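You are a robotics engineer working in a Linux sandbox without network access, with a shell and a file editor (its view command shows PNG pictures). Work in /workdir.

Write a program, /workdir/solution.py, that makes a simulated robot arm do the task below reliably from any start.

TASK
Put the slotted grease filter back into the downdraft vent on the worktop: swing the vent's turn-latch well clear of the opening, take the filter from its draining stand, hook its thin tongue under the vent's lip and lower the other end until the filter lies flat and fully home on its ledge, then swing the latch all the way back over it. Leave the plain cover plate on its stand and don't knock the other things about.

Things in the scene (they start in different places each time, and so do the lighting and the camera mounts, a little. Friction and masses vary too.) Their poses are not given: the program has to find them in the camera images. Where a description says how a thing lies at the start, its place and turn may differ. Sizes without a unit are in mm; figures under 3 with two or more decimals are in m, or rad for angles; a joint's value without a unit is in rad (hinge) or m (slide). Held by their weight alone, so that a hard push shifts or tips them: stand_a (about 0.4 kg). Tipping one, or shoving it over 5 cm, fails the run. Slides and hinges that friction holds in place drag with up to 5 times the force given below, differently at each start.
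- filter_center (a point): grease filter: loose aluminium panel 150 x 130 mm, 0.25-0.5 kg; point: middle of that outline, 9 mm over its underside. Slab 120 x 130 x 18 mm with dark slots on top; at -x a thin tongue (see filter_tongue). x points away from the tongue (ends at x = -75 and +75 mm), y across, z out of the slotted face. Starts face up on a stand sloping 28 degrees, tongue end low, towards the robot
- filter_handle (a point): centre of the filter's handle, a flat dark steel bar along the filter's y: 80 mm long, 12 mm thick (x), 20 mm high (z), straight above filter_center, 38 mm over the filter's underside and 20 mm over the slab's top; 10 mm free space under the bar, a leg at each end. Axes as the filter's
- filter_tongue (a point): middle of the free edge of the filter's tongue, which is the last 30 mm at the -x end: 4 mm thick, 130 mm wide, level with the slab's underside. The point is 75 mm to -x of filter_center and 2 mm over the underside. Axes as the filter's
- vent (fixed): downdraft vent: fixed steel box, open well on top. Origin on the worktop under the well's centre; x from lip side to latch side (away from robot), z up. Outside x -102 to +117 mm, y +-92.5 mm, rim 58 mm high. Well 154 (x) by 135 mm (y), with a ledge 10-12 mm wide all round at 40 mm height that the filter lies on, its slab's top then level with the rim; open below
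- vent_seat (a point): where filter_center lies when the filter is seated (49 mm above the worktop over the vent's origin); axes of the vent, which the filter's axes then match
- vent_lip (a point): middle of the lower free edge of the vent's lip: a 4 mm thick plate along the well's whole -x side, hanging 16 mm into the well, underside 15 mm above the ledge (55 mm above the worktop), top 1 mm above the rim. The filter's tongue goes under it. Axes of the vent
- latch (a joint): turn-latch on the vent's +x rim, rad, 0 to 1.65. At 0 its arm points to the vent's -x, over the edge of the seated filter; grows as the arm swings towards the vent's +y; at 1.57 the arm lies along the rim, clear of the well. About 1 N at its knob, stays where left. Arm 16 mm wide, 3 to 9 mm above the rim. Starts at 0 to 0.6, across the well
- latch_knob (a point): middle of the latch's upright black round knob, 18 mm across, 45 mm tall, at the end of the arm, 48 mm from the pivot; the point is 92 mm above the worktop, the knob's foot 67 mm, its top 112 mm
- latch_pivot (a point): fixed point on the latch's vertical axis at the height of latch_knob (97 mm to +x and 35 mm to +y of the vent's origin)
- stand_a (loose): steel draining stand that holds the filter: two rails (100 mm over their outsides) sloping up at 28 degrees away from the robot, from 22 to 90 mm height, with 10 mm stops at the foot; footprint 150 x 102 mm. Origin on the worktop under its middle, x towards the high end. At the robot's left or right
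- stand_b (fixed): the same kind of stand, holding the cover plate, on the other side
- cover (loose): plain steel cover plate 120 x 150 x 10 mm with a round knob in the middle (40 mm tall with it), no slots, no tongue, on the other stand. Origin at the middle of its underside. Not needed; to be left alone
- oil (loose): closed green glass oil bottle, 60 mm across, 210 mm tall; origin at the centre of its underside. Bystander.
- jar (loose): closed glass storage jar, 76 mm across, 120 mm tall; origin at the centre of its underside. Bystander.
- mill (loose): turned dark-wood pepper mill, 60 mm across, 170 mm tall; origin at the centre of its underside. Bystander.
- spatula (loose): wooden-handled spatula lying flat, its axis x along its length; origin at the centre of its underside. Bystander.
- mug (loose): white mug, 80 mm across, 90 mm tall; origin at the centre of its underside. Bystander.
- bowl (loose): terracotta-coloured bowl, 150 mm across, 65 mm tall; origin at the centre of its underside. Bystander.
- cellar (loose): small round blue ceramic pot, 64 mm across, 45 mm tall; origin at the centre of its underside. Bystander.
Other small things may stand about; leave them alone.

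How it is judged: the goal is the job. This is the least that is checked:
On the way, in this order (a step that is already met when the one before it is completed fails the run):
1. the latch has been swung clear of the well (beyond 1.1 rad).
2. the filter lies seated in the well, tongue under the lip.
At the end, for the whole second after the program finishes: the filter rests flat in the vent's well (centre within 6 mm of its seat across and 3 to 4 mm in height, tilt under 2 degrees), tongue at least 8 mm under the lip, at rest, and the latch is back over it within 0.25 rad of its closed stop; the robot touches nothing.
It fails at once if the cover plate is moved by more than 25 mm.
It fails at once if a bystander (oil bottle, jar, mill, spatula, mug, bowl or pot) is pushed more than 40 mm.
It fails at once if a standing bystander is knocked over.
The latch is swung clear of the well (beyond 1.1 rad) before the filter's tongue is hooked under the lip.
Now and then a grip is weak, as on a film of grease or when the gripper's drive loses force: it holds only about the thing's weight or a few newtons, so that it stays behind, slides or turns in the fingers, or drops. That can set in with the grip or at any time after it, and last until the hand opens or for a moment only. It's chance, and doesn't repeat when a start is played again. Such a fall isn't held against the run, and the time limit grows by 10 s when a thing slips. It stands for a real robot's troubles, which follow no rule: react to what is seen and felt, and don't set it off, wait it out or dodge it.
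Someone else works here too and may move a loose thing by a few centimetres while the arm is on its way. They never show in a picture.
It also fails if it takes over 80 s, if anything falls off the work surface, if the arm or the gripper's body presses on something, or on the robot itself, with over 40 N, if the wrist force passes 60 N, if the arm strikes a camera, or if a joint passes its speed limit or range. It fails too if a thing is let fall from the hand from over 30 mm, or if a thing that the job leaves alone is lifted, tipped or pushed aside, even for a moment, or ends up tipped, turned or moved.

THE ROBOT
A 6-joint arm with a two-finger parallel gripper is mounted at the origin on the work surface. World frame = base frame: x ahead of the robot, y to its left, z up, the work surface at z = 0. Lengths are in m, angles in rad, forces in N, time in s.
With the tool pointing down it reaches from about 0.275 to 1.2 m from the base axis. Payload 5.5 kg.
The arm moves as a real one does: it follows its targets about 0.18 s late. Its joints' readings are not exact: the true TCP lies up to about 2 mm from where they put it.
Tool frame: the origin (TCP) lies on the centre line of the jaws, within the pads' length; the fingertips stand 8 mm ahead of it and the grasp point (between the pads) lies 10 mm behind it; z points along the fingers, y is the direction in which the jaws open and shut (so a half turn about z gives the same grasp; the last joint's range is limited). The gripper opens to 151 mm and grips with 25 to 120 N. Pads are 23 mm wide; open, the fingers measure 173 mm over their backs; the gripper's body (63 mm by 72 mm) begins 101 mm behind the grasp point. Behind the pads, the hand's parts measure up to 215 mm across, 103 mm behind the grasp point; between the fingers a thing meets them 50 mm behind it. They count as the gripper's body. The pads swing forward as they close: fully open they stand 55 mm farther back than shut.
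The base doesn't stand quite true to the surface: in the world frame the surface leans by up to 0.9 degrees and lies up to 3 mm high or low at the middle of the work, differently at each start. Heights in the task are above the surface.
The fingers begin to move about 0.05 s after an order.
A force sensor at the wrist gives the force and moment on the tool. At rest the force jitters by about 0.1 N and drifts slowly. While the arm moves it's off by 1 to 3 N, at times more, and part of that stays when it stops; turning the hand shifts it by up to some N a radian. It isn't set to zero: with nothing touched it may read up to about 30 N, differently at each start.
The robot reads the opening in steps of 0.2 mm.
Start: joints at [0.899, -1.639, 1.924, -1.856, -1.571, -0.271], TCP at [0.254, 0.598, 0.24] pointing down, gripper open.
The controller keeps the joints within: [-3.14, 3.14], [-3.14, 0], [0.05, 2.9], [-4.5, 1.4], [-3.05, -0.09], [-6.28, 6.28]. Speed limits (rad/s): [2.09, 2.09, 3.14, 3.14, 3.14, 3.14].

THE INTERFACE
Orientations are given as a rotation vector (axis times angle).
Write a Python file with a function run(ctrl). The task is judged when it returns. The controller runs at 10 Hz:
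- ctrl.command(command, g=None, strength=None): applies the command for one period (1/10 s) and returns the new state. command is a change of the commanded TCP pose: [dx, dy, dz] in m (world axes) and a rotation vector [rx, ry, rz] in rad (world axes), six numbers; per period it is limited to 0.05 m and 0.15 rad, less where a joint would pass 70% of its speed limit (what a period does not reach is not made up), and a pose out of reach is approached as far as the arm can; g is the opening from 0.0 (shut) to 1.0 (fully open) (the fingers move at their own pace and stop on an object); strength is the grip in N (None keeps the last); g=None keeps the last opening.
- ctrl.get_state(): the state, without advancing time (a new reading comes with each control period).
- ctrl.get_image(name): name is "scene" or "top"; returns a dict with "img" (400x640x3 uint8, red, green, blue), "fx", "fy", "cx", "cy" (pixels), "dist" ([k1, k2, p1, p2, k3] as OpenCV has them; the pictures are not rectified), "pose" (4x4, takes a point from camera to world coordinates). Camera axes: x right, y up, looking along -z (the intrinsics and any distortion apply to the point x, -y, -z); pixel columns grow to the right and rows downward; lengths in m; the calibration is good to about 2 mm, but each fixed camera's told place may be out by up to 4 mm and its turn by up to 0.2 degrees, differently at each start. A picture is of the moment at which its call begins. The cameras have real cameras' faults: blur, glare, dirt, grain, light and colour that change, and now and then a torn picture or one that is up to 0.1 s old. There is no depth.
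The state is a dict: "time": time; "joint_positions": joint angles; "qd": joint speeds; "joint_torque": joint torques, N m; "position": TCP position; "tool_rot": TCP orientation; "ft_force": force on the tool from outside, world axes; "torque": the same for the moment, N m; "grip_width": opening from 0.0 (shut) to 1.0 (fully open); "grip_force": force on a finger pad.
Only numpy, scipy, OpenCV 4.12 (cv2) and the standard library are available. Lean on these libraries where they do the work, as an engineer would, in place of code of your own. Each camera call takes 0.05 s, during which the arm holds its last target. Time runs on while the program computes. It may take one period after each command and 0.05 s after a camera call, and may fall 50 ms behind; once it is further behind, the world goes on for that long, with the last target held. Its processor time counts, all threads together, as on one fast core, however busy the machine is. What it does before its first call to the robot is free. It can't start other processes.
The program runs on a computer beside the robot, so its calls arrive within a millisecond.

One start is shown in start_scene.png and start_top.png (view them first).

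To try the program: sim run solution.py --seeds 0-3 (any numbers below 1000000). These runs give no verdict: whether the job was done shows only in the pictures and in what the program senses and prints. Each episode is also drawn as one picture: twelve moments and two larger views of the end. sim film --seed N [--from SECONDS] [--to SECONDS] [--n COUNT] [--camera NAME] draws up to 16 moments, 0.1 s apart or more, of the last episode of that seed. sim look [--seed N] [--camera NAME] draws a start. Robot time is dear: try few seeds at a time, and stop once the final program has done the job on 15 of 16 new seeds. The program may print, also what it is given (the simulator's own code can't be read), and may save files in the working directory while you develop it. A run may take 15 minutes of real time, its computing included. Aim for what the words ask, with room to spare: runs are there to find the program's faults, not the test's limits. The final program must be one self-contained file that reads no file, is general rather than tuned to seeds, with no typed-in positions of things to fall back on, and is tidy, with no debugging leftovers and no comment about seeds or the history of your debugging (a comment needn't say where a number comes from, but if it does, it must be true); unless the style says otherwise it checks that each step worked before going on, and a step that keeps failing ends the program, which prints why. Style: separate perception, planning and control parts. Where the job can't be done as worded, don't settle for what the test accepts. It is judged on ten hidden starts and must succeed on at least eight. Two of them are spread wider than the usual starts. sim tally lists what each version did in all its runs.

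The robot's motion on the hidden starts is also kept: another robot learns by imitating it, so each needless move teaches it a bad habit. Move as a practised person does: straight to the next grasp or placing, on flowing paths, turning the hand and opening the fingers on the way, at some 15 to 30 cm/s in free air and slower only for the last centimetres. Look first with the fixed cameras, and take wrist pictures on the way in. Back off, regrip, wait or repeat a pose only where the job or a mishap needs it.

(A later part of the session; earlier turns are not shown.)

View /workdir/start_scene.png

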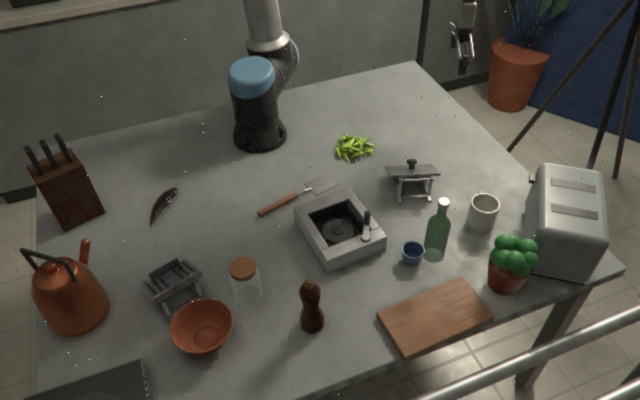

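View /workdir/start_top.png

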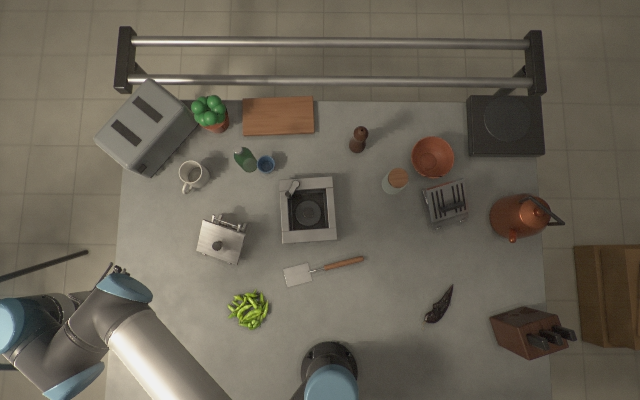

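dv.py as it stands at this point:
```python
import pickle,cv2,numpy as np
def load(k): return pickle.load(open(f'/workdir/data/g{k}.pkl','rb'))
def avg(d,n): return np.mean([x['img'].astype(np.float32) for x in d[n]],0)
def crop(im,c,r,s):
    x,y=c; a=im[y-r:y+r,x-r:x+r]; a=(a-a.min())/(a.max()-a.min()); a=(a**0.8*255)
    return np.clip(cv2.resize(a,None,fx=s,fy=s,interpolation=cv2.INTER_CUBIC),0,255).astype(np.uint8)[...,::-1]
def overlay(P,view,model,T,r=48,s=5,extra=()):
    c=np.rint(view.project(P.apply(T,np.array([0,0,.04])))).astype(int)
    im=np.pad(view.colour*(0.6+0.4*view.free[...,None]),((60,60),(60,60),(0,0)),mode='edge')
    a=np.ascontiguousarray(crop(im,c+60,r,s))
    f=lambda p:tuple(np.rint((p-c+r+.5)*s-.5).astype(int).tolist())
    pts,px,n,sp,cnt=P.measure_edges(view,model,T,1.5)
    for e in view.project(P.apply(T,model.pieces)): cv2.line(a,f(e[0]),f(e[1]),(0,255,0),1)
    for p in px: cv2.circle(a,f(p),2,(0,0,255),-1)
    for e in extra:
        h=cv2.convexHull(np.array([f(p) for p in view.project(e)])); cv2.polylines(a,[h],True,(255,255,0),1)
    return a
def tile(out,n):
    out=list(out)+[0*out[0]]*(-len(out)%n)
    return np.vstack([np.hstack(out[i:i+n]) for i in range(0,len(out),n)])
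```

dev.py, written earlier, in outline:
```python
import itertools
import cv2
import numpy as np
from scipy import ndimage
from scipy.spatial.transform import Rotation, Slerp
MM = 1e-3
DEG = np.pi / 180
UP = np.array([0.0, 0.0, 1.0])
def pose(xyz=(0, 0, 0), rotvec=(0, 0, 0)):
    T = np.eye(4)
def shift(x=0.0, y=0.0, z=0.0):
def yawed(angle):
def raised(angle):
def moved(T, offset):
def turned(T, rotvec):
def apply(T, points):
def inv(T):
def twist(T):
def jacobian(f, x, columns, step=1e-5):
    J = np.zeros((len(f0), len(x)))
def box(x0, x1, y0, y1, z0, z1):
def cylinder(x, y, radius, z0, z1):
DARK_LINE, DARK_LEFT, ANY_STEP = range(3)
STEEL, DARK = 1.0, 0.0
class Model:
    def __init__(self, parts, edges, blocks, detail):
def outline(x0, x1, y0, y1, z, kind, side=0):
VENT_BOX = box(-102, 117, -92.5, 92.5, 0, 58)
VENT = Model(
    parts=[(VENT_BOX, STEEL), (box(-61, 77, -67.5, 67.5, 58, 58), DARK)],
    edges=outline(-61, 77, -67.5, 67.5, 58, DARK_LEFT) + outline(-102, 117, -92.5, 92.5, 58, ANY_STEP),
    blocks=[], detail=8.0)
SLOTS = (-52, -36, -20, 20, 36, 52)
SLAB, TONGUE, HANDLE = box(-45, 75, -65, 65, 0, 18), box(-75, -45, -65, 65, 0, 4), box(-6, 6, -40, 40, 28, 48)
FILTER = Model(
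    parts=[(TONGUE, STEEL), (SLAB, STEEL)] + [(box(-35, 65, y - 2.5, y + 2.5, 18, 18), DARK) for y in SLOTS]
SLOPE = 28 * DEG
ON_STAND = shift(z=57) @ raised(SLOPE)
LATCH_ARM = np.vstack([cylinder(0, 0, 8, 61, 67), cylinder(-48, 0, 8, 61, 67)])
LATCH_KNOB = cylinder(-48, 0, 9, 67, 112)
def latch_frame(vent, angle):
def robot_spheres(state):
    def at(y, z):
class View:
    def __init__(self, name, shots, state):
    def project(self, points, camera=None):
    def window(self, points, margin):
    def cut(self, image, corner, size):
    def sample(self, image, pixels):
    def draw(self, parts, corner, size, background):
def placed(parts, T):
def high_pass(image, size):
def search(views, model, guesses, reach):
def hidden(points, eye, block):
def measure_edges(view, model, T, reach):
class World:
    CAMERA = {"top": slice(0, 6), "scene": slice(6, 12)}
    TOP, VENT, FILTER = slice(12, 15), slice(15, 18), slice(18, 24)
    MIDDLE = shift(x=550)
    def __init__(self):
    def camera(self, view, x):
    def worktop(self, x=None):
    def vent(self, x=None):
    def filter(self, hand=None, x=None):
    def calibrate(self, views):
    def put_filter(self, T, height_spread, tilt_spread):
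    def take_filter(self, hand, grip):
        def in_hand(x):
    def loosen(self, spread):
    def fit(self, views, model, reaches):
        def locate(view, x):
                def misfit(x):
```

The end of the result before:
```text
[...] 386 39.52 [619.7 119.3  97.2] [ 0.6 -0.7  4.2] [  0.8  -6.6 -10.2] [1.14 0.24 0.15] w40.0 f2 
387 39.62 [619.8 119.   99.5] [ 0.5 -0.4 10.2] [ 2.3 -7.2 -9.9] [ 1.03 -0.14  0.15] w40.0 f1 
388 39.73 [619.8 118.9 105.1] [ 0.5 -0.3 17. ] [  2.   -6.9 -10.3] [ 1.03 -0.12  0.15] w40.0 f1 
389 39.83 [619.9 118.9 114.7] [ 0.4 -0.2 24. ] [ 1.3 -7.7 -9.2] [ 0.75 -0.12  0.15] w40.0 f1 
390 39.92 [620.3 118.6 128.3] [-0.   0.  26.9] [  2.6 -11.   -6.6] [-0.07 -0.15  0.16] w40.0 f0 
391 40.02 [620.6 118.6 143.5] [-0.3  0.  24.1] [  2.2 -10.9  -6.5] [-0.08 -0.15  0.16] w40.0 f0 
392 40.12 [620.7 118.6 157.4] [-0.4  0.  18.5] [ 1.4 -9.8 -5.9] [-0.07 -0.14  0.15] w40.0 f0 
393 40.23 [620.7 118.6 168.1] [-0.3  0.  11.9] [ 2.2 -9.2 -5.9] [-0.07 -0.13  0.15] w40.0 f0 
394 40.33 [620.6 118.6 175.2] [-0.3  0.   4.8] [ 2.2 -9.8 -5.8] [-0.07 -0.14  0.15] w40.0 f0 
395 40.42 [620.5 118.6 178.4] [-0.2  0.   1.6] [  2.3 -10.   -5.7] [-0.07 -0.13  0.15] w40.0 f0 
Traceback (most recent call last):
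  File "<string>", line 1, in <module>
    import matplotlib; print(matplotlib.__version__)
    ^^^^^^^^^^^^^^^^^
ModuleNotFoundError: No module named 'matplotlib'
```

```bash
cd /workdir; cat > t4.py <<'E'
from dv import *; import dev as P; from dev import *
np.set_printoptions(precision=2,suppress=True,linewidth=200)
r=pickle.load(open('data/r0.pkl','rb')); im=r['imgs']
w=World(); views=[View('top',[im[0][2],im[1][2]],r['s0']),View('scene',[im[2][2],im[3][2]],r['s0'])]
find_vent(w,views); find_filter_on_stand(w,views); out=[]
for j in range(4,len(im),2):
    vs=[View(n,[s],r['log'][i-1][2]) for n,i,s in im[j:j+2]]; w.calibrate(vs)
    print(im[j][1],read_latch(vs,w.vent(),np.arange(-.2,1.8,.025),w.vent()@shift(z=40) if im[j][1]>300 else None))
    if j in (6,8,12,14):
        for v in vs: out.append((v.colour*(0.7+0.3*v.free[...,None])).astype(np.uint8)[...,::-1])
cv2.imwrite('pics/z.png',tile(out,2))
out=[]
for k in range(12):
    d=load(k); views=[View(n,d[n][:2],d['state']) for n in ('top','scene')]
    w=World(); find_vent(w,views); find_filter_on_stand(w,views)
    g=np.stack(np.meshgrid(np.arange(.25,.9,.008),np.arange(-.6,.7,.008),[.105],indexing='ij'),-1).reshape(-1,3)
    sc=[]
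    for v in views:
        c=np.log(cv2.GaussianBlur(v.colour,(0,0),1.2)+10); c-=c.mean(axis=2,keepdims=True)
        px=v.project(g); t=np.stack([v.sample(c[...,i],px) for i in range(3)],1); t-=np.median(t,0); sc.append(np.linalg.norm(t,axis=1)*v.sample(v.free,px))
    s=np.min(sc,0); a=np.ascontiguousarray(views[0].colour.astype(np.uint8)[...,::-1])
    for p,q in zip(views[0].project(g),s):
        if q>.07: cv2.circle(a,np.rint(p).astype(int),1,(0,0,255) if q>.1 else (0,255,255),-1)
    out.append(a[80:330,80:560])
cv2.imwrite('pics/z2.png',tile(out,3))
E
python3 t4.py
```

View /workdir/pics/z.png

View /workdir/pics/z2.png

```text
74 1.4249999999999996
84 1.4249999999999996
157 1.3999999999999997
157 1.3999999999999997
352 1.3999999999999997
396 -0.02500000000000005
```

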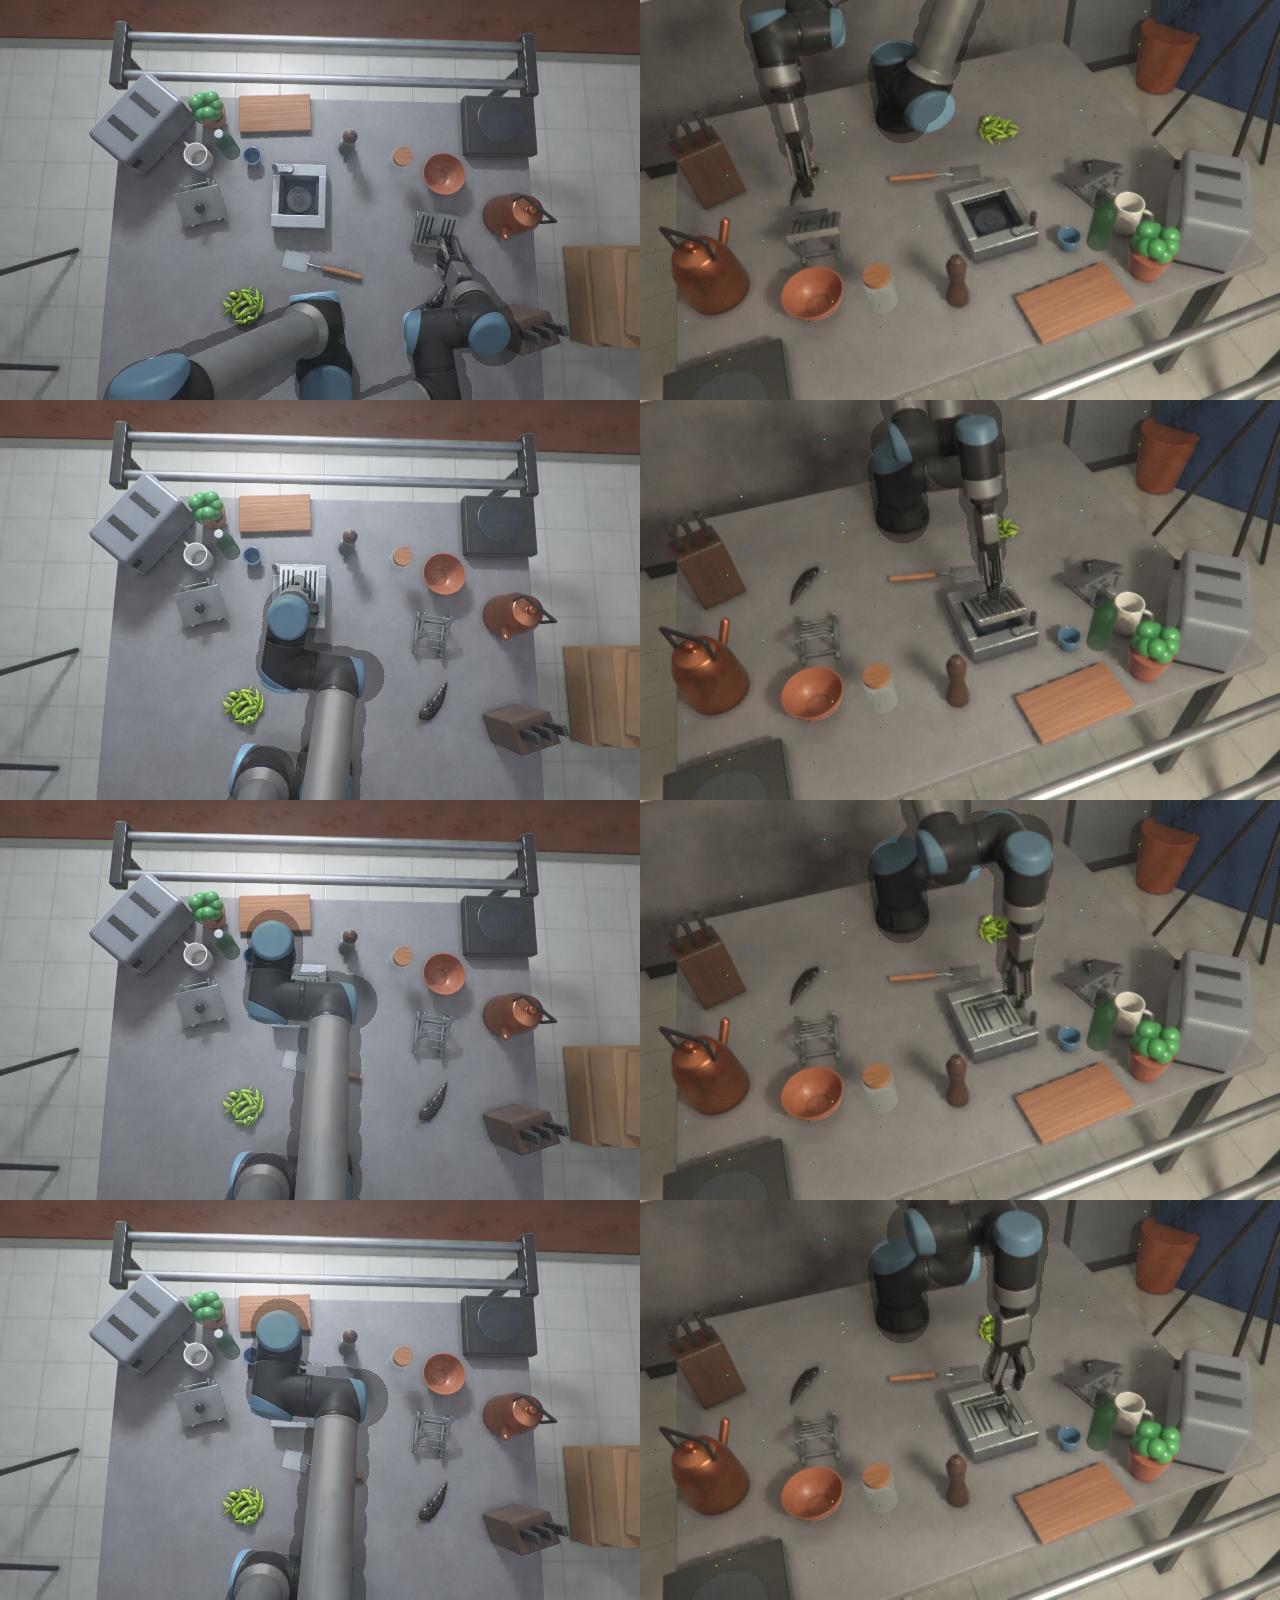

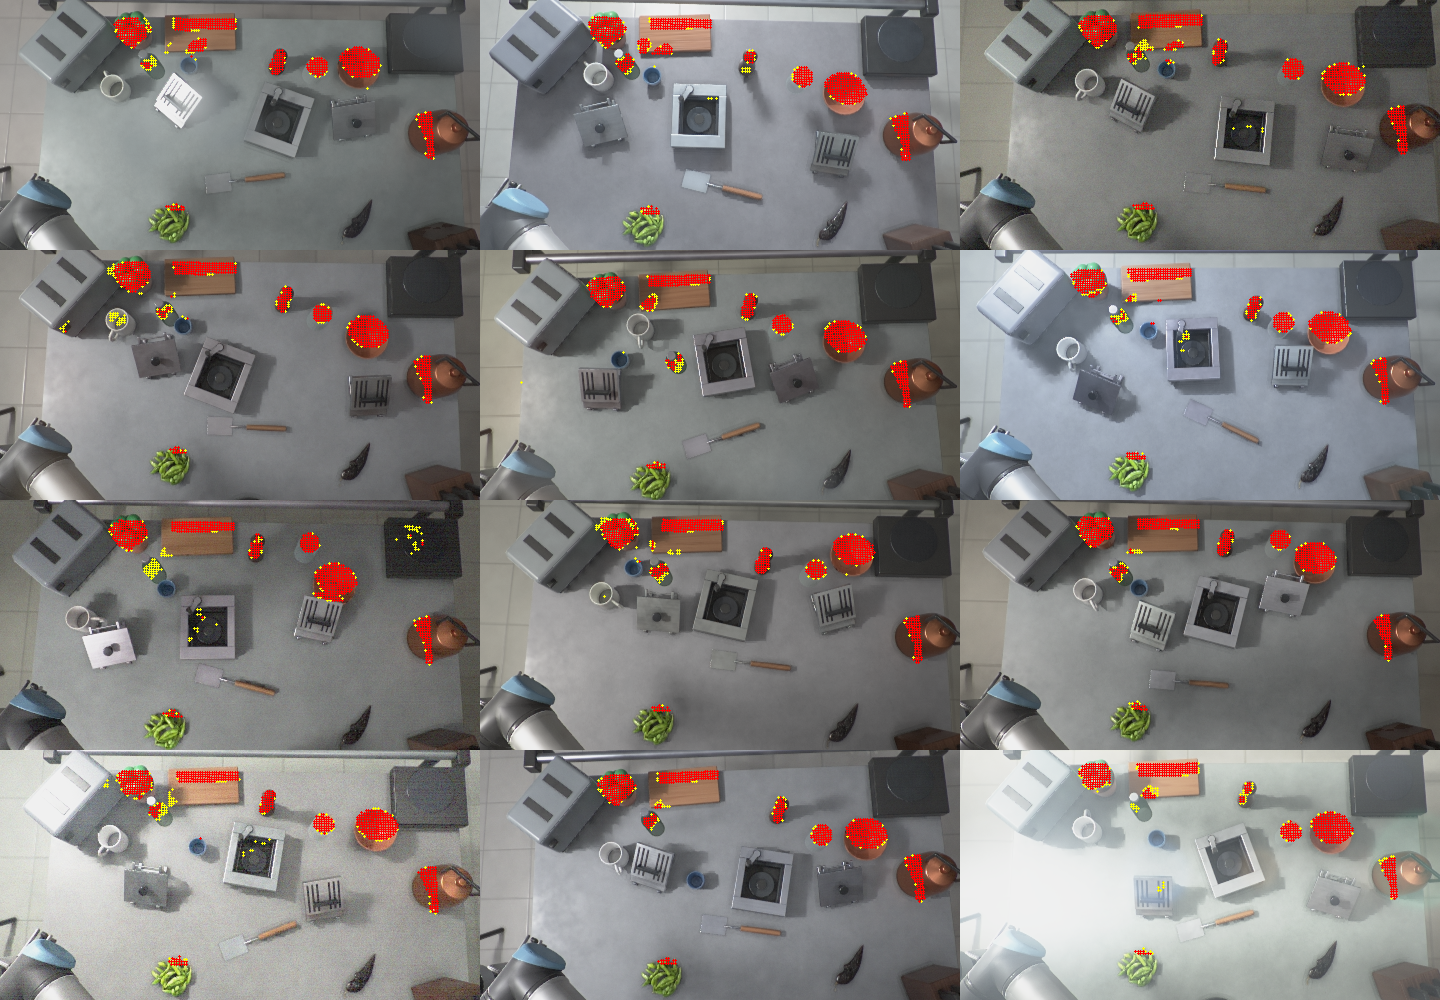

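```bash
cd /workdir; cat > t5.py <<'E'
from dv import *; import dev as P; from dev import *; import time
def find_tall_things(views):
    grid = np.stack(np.meshgrid(np.arange(0.2, 0.95, 0.01), np.arange(-0.65, 0.7, 0.01), (0.05, 0.09, 0.13), indexing="ij"), axis=-1)
    kernel = np.ones((27, 27), np.uint8)
    tints = []
    for view in views:
        r, g, b = cv2.split(np.log(cv2.GaussianBlur(view.colour, (0, 0), 2.0) + 10))
        pixels = view.project(grid)
        green, brown = g - np.maximum(r - np.median(r - g), b - np.median(b - g)), r - g
        green = np.maximum(green,0)
        brown = cv2.morphologyEx(np.maximum(brown-np.median(brown),0), cv2.MORPH_TOPHAT, kernel)
        tints.append([view.sample(t * view.free, pixels) for t in (green, brown)])
    return grid[:,:,1], np.min(tints, axis=(0, -1))
out=[]
for k in range(12):
    d=load(k); views=[View(n,d[n][:2],d['state']) for n in ('top','scene')]
    w=World(); find_vent(w,views); t=time.time(); g,s=find_tall_things(views); t=time.time()-t
    a=np.ascontiguousarray(views[0].colour.astype(np.uint8)[...,::-1])
    for c,col in ((0,(255,0,255)),(1,(255,255,0))):
        m=s[c]>.035; lab,n=ndimage.label(m)
        print(k,c,'%.2f'%t,[(np.round(g[lab==i].mean(0)[:2],2).tolist(),int((lab==i).sum()),round(float(s[c][lab==i].max()),2)) for i in range(1,n+1)])
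        for p in views[0].project(g[m]): cv2.circle(a,np.rint(p).astype(int),1,col,-1)
    out.append(a[80:330,80:560])
cv2.imwrite('pics/z2.png',tile(out,3))
E
python3 t5.py
```

View /workdir/pics/z2.png

```text
0 0 0.03 [([0.25, 0.22], 1, 0.05), ([0.26, 0.23], 1, 0.04), ([0.73, 0.35], 13, 0.07), ([0.85, 0.45], 26, 0.19)]
0 1 0.03 [([0.2, -0.64], 3, 0.06), ([0.48, -0.61], 16, 0.09), ([0.47, -0.65], 1, 0.05), ([0.51, -0.63], 11, 0.06), ([0.58, -0.61], 1, 0.04), ([0.74, -0.34], 22, 0.09), ([0.72, -0.23], 8, 0.17), ([0.75, -0.09], 28, 0.16), ([0.73, -0.4], 1, 0.04), ([0.76, -0.42], 2, 0.06)]
1 0 0.03 [([0.26, 0.23], 1, 0.04), ([0.73, 0.34], 24, 0.14), ([0.86, 0.44], 31, 0.35)]
1 1 0.03 [([0.48, -0.61], 8, 0.07), ([0.46, -0.59], 1, 0.06), ([0.49, -0.64], 6, 0.06), ([0.68, -0.38], 48, 0.15), ([0.67, -0.43], 9, 0.14), ([0.7, -0.25], 8, 0.17), ([0.76, -0.07], 25, 0.1)]
2 0 0.03 [([0.25, 0.22], 1, 0.05), ([0.75, 0.28], 22, 0.09), ([0.85, 0.45], 23, 0.31)]
2 1 0.03 [([0.47, -0.61], 3, 0.11), ([0.46, -0.59], 1, 0.04), ([0.66, -0.38], 19, 0.07), ([0.66, -0.42], 2, 0.04), ([0.68, -0.46], 2, 0.05), ([0.7, -0.25], 8, 0.15), ([0.77, -0.0], 29, 0.18)]
3 0 0.02 [([0.26, 0.22], 1, 0.04), ([0.72, 0.31], 4, 0.08), ([0.73, 0.28], 3, 0.05), ([0.85, 0.45], 29, 0.37)]
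3 1 0.02 [([0.21, -0.65], 1, 0.04), ([0.46, -0.62], 5, 0.08), ([0.67, -0.38], 51, 0.16), ([0.67, -0.45], 3, 0.09), ([0.71, -0.25], 5, 0.12), ([0.78, -0.12], 26, 0.19)]
4 0 0.02 [([0.25, 0.22], 1, 0.05), ([0.26, 0.23], 1, 0.05), ([0.59, 0.17], 19, 0.12), ([0.85, 0.45], 36, 0.31)]
4 1 0.02 [([0.2, -0.63], 7, 0.07), ([0.45, -0.6], 2, 0.05), ([0.45, -0.62], 1, 0.04), ([0.68, -0.39], 50, 0.13), ([0.7, -0.19], 6, 0.13), ([0.79, -0.08], 27, 0.16)]
5 0 0.02 [([0.26, 0.22], 2, 0.04), ([0.72, 0.31], 3, 0.05), ([0.74, 0.29], 2, 0.05), ([0.85, 0.44], 19, 0.24)]
5 1 0.02 [([0.2, -0.63], 10, 0.07), ([0.46, -0.6], 2, 0.04), ([0.49, -0.61], 14, 0.1), ([0.54, -0.61], 1, 0.04), ([0.69, -0.4], 39, 0.12), ([0.69, -0.45], 2, 0.08), ([0.7, -0.26], 10, 0.14), ([0.72, -0.44], 1, 0.05), ([0.76, -0.16], 27, 0.15)]
6 0 0.03 [([0.25, 0.22], 1, 0.04), ([0.27, 0.24], 1, 0.04), ([0.73, 0.32], 21, 0.08), ([0.85, 0.45], 32, 0.32)]
6 1 0.03 [([0.45, -0.62], 1, 0.05), ([0.46, -0.6], 2, 0.04), ([0.47, -0.62], 3, 0.07), ([0.49, -0.64], 6, 0.05), ([0.7, -0.27], 37, 0.11), ([0.71, -0.34], 3, 0.08), ([0.82, -0.02], 23, 0.11), ([0.83, -0.21], 8, 0.16)]
7 0 0.02 [([0.71, 0.27], 22, 0.12), ([0.86, 0.45], 30, 0.24)]
7 1 0.02 [([0.5, -0.62], 37, 0.09), ([0.72, -0.27], 3, 0.15), ([0.76, -0.09], 28, 0.16), ([0.8, -0.36], 17, 0.08), ([0.81, -0.44], 3, 0.05)]
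8 0 0.02 [([0.71, 0.32], 20, 0.12), ([0.86, 0.45], 36, 0.37)]
8 1 0.02 [([0.21, -0.65], 1, 0.05), ([0.46, -0.62], 2, 0.07), ([0.46, -0.6], 2, 0.06), ([0.47, -0.61], 1, 0.05), ([0.77, -0.32], 20, 0.07), ([0.76, -0.39], 1, 0.04), ([0.79, -0.41], 2, 0.06), ([0.83, -0.04], 29, 0.26), ([0.83, -0.23], 8, 0.16)]
9 0 0.03 [([0.76, 0.36], 1, 0.04), ([0.85, 0.44], 35, 0.24)]
9 1 0.03 [([0.46, -0.62], 6, 0.07), ([0.72, -0.38], 33, 0.15), ([0.7, -0.44], 1, 0.04), ([0.71, -0.23], 9, 0.16), ([0.73, -0.45], 7, 0.16), ([0.75, -0.44], 1, 0.04), ([0.8, -0.04], 28, 0.2)]
10 0 0.02 [([0.72, 0.29], 19, 0.09), ([0.86, 0.45], 30, 0.31)]
10 1 0.02 [([0.2, -0.65], 1, 0.04), ([0.47, -0.61], 7, 0.07), ([0.48, -0.63], 2, 0.04), ([0.5, -0.6], 1, 0.04), ([0.51, -0.62], 1, 0.04), ([0.53, -0.62], 1, 0.05), ([0.53, -0.6], 1, 0.04), ([0.65, -0.4], 22, 0.09), ([0.64, -0.28], 7, 0.16), ([0.66, -0.48], 1, 0.05), ([0.68, -0.46], 1, 0.04), ([0.69, -0.41], 1, 0.04), ([0.75, -0.15], 25, 0.16)]
11 0 0.02 [([0.85, 0.44], 22, 0.13)]
11 1 0.02 [([0.45, -0.6], 1, 0.04), ([0.46, -0.62], 2, 0.04), ([0.66, -0.35], 8, 0.04), ([0.65, -0.26], 8, 0.14), ([0.68, -0.44], 5, 0.07), ([0.71, -0.42], 1, 0.04), ([0.79, -0.11], 21, 0.1)]
```

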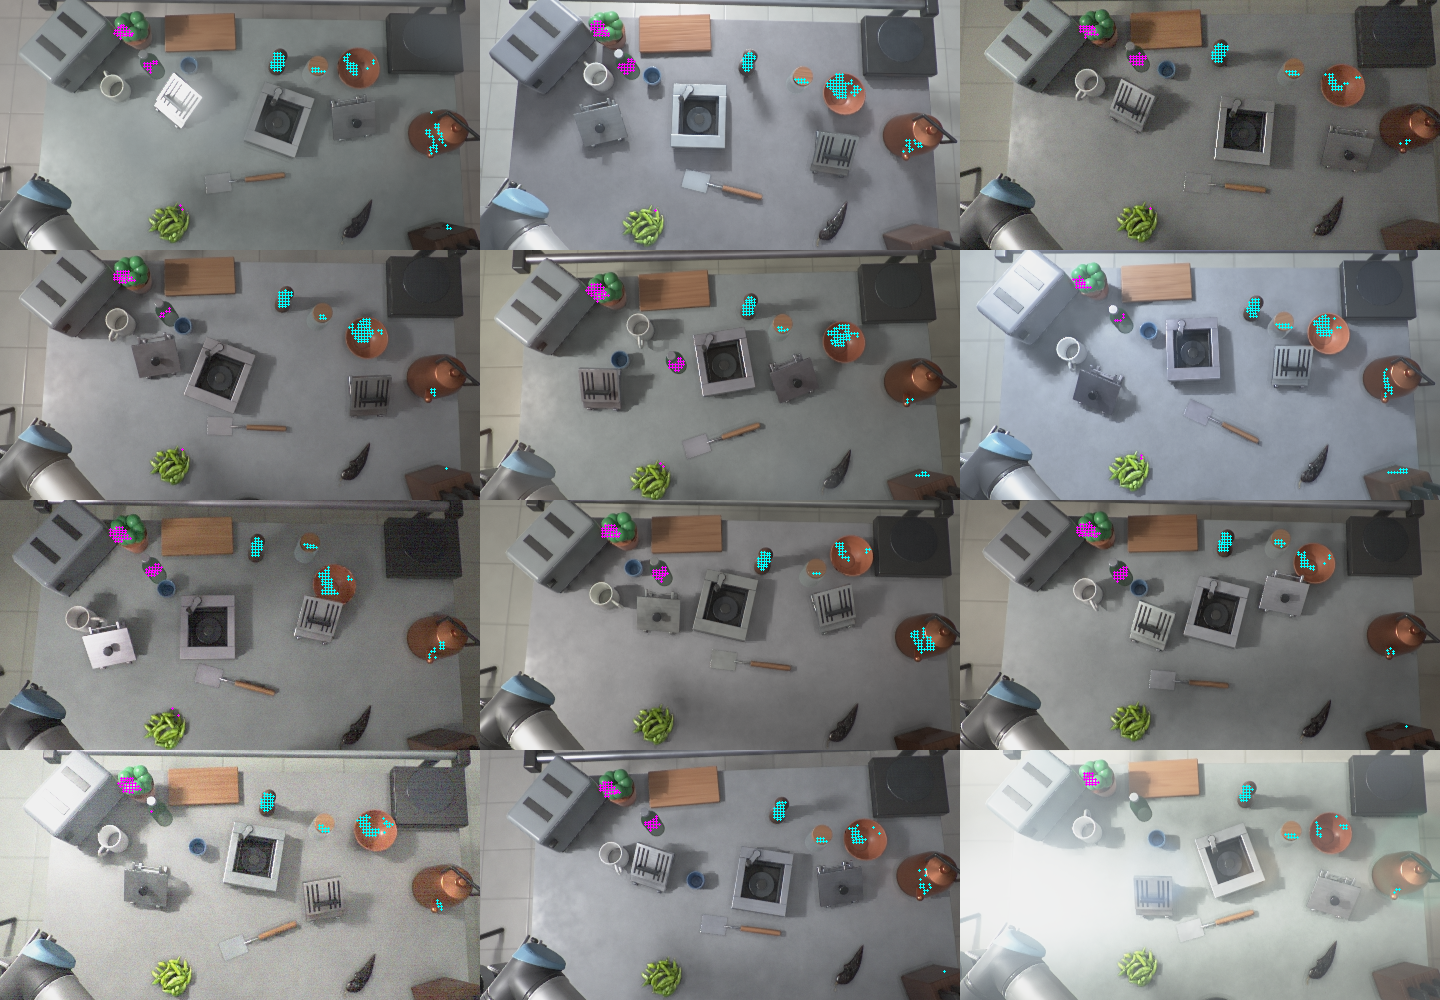

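```bash
cd /workdir; python3 - <<'E'
s=open('t5.py').read()
a=s.index("    kernel ="); b=s.index("out=[]")
s=s[:a]+'''    tints = []
    for view in views:
        colour = cv2.GaussianBlur(view.colour, (0, 0), 2.0)
        ground = cv2.resize(cv2.medianBlur(colour[::4, ::4].astype(np.uint8), 25), colour.shape[1::-1])
        r, g, b = cv2.split(np.log((colour + 10) / (ground + 10.0)))
        pixels = view.project(grid)
        tints.append([view.sample(t * view.free, pixels) for t in (g - (r + b) / 2, np.minimum(r - g, -r / 2)/2)])
    tints=np.array(tints)
    return grid[:,:,1], np.minimum(np.min(tints.mean(-1), axis=0),3*np.min(tints,axis=(0,-1)))
'''+s[b:]
s=s.replace("s[c]>.035","s[c]>.03")
open('t5.py','w').write(s)
E
python3 t5.py
```

View /workdir/pics/z2.png

```text
0 0 0.03 [([0.26, 0.23], 10, 0.15), ([0.63, -0.51], 1, 0.03), ([0.68, -0.48], 29, 0.04), ([0.66, -0.44], 3, 0.03), ([0.73, 0.34], 32, 0.11), ([0.71, -0.5], 1, 0.03), ([0.72, -0.49], 1, 0.03), ([0.73, -0.48], 1, 0.03), ([0.77, 0.09], 1, 0.03), ([0.81, -0.47], 1, 0.03), ([0.86, -0.45], 14, 0.04), ([0.86, 0.45], 32, 0.23), ([0.86, 0.03], 7, 0.04), ([0.87, -0.42], 1, 0.03), ([0.89, 0.01], 1, 0.03), ([0.9, 0.02], 1, 0.03)]
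0 1 0.03 [([0.2, -0.61], 11, 0.04), ([0.46, -0.63], 1, 0.03), ([0.57, -0.63], 10, 0.06), ([0.76, -0.09], 22, 0.09), ([0.76, -0.33], 13, 0.04)]
1 0 0.03 [([0.26, 0.23], 9, 0.15), ([0.75, -0.58], 20, 0.05), ([0.73, 0.34], 23, 0.12), ([0.78, -0.52], 1, 0.03), ([0.81, -0.5], 19, 0.05), ([0.82, -0.53], 1, 0.03), ([0.86, 0.44], 35, 0.38)]
1 1 0.03 [([0.46, -0.63], 2, 0.05), ([0.47, -0.62], 1, 0.04), ([0.52, -0.58], 18, 0.04), ([0.57, -0.64], 2, 0.04), ([0.58, -0.63], 1, 0.04), ([0.67, -0.34], 1, 0.03), ([0.76, -0.07], 19, 0.06)]
2 0 0.03 [([0.26, 0.23], 10, 0.2), ([0.74, 0.27], 1, 0.03), ([0.76, 0.28], 10, 0.07), ([0.86, 0.45], 30, 0.34)]
2 1 0.03 [([0.2, -0.61], 14, 0.04), ([0.47, -0.63], 2, 0.06), ([0.56, -0.62], 12, 0.06), ([0.77, -0.01], 23, 0.1)]
3 0 0.03 [([0.26, 0.22], 1, 0.08), ([0.27, 0.24], 2, 0.07), ([0.52, -0.49], 7, 0.03), ([0.54, -0.41], 8, 0.03), ([0.72, 0.29], 29, 0.12), ([0.82, 0.1], 1, 0.03), ([0.85, 0.44], 39, 0.42)]
3 1 0.03 [([0.2, -0.61], 15, 0.05), ([0.45, -0.64], 1, 0.03), ([0.57, -0.64], 5, 0.04), ([0.68, -0.37], 20, 0.06), ([0.78, -0.12], 26, 0.1)]
4 0 0.03 [([0.26, 0.23], 9, 0.18), ([0.71, 0.13], 148, 0.17), ([0.61, -0.51], 28, 0.04), ([0.81, -0.44], 3, 0.03), ([0.85, 0.45], 37, 0.31)]
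4 1 0.03 [([0.2, -0.62], 11, 0.04), ([0.57, -0.63], 10, 0.05), ([0.67, -0.36], 12, 0.04), ([0.79, -0.09], 18, 0.08)]
5 0 0.03 [([0.26, 0.23], 8, 0.17), ([0.6, -0.3], 1, 0.03), ([0.72, 0.29], 19, 0.07), ([0.8, -0.5], 17, 0.05), ([0.83, -0.48], 1, 0.03), ([0.86, 0.44], 21, 0.25), ([0.86, -0.49], 1, 0.04)]
5 1 0.03 [([0.2, -0.58], 6, 0.04), ([0.53, -0.58], 17, 0.05), ([0.57, -0.63], 5, 0.05), ([0.76, -0.16], 23, 0.09), ([0.74, 0.53], 4, 0.03)]
6 0 0.03 [([0.26, 0.23], 10, 0.13), ([0.73, 0.32], 35, 0.11), ([0.74, -0.21], 7, 0.04), ([0.85, 0.44], 36, 0.32)]
6 1 0.03 [([0.2, -0.62], 6, 0.04), ([0.46, -0.64], 1, 0.04), ([0.47, -0.63], 1, 0.03), ([0.57, -0.61], 23, 0.06), ([0.82, -0.02], 23, 0.07)]
7 0 0.02 [([0.25, 0.22], 7, 0.15), ([0.64, 0.45], 8, 0.04), ([0.67, -0.36], 2, 0.03), ([0.72, 0.26], 49, 0.17), ([0.68, -0.38], 1, 0.03), ([0.86, 0.45], 33, 0.29)]
7 1 0.02 [([0.2, -0.61], 18, 0.08), ([0.45, -0.63], 1, 0.03), ([0.47, -0.63], 1, 0.04), ([0.56, -0.6], 30, 0.06), ([0.76, -0.1], 21, 0.08)]
8 0 0.03 [([0.26, 0.23], 2, 0.1), ([0.27, 0.24], 1, 0.06), ([0.71, 0.32], 38, 0.2), ([0.75, 0.27], 6, 0.04), ([0.79, 0.12], 9, 0.03), ([0.82, 0.02], 28, 0.04), ([0.86, 0.44], 39, 0.39)]
8 1 0.03 [([0.2, -0.61], 16, 0.07), ([0.46, -0.64], 2, 0.05), ([0.57, -0.6], 24, 0.07), ([0.82, -0.04], 21, 0.09)]
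9 0 0.03 [([0.26, 0.23], 7, 0.18), ([0.64, -0.51], 1, 0.03), ([0.66, -0.52], 3, 0.03), ([0.65, -0.5], 3, 0.03), ([0.68, -0.5], 1, 0.03), ([0.69, -0.51], 1, 0.03), ([0.7, -0.52], 1, 0.03), ([0.71, -0.51], 1, 0.03), ([0.76, 0.33], 21, 0.07), ([0.77, 0.09], 5, 0.03), ([0.78, 0.22], 1, 0.03), ([0.79, 0.2], 3, 0.03), ([0.86, 0.44], 41, 0.31)]
9 1 0.03 [([0.2, -0.59], 14, 0.07), ([0.46, -0.63], 2, 0.05), ([0.53, -0.57], 17, 0.05), ([0.57, -0.63], 12, 0.06), ([0.73, -0.38], 28, 0.06), ([0.75, 0.43], 3, 0.03), ([0.81, -0.05], 21, 0.1)]
10 0 0.02 [([0.25, 0.23], 6, 0.16), ([0.27, 0.25], 1, 0.04), ([0.55, -0.5], 10, 0.03), ([0.67, -0.34], 2, 0.03), ([0.72, 0.29], 25, 0.13), ([0.77, -0.56], 12, 0.04), ([0.85, 0.45], 33, 0.31)]
10 1 0.02 [([0.2, -0.62], 8, 0.04), ([0.57, -0.63], 9, 0.05), ([0.76, -0.15], 25, 0.09)]
11 0 0.03 [([0.25, 0.22], 1, 0.09), ([0.26, 0.24], 2, 0.05), ([0.74, 0.26], 23, 0.06), ([0.76, -0.45], 8, 0.03), ([0.79, -0.42], 4, 0.03), ([0.85, 0.44], 36, 0.17)]
11 1 0.03 [([0.68, -0.37], 34, 0.07), ([0.8, -0.11], 19, 0.06)]
```

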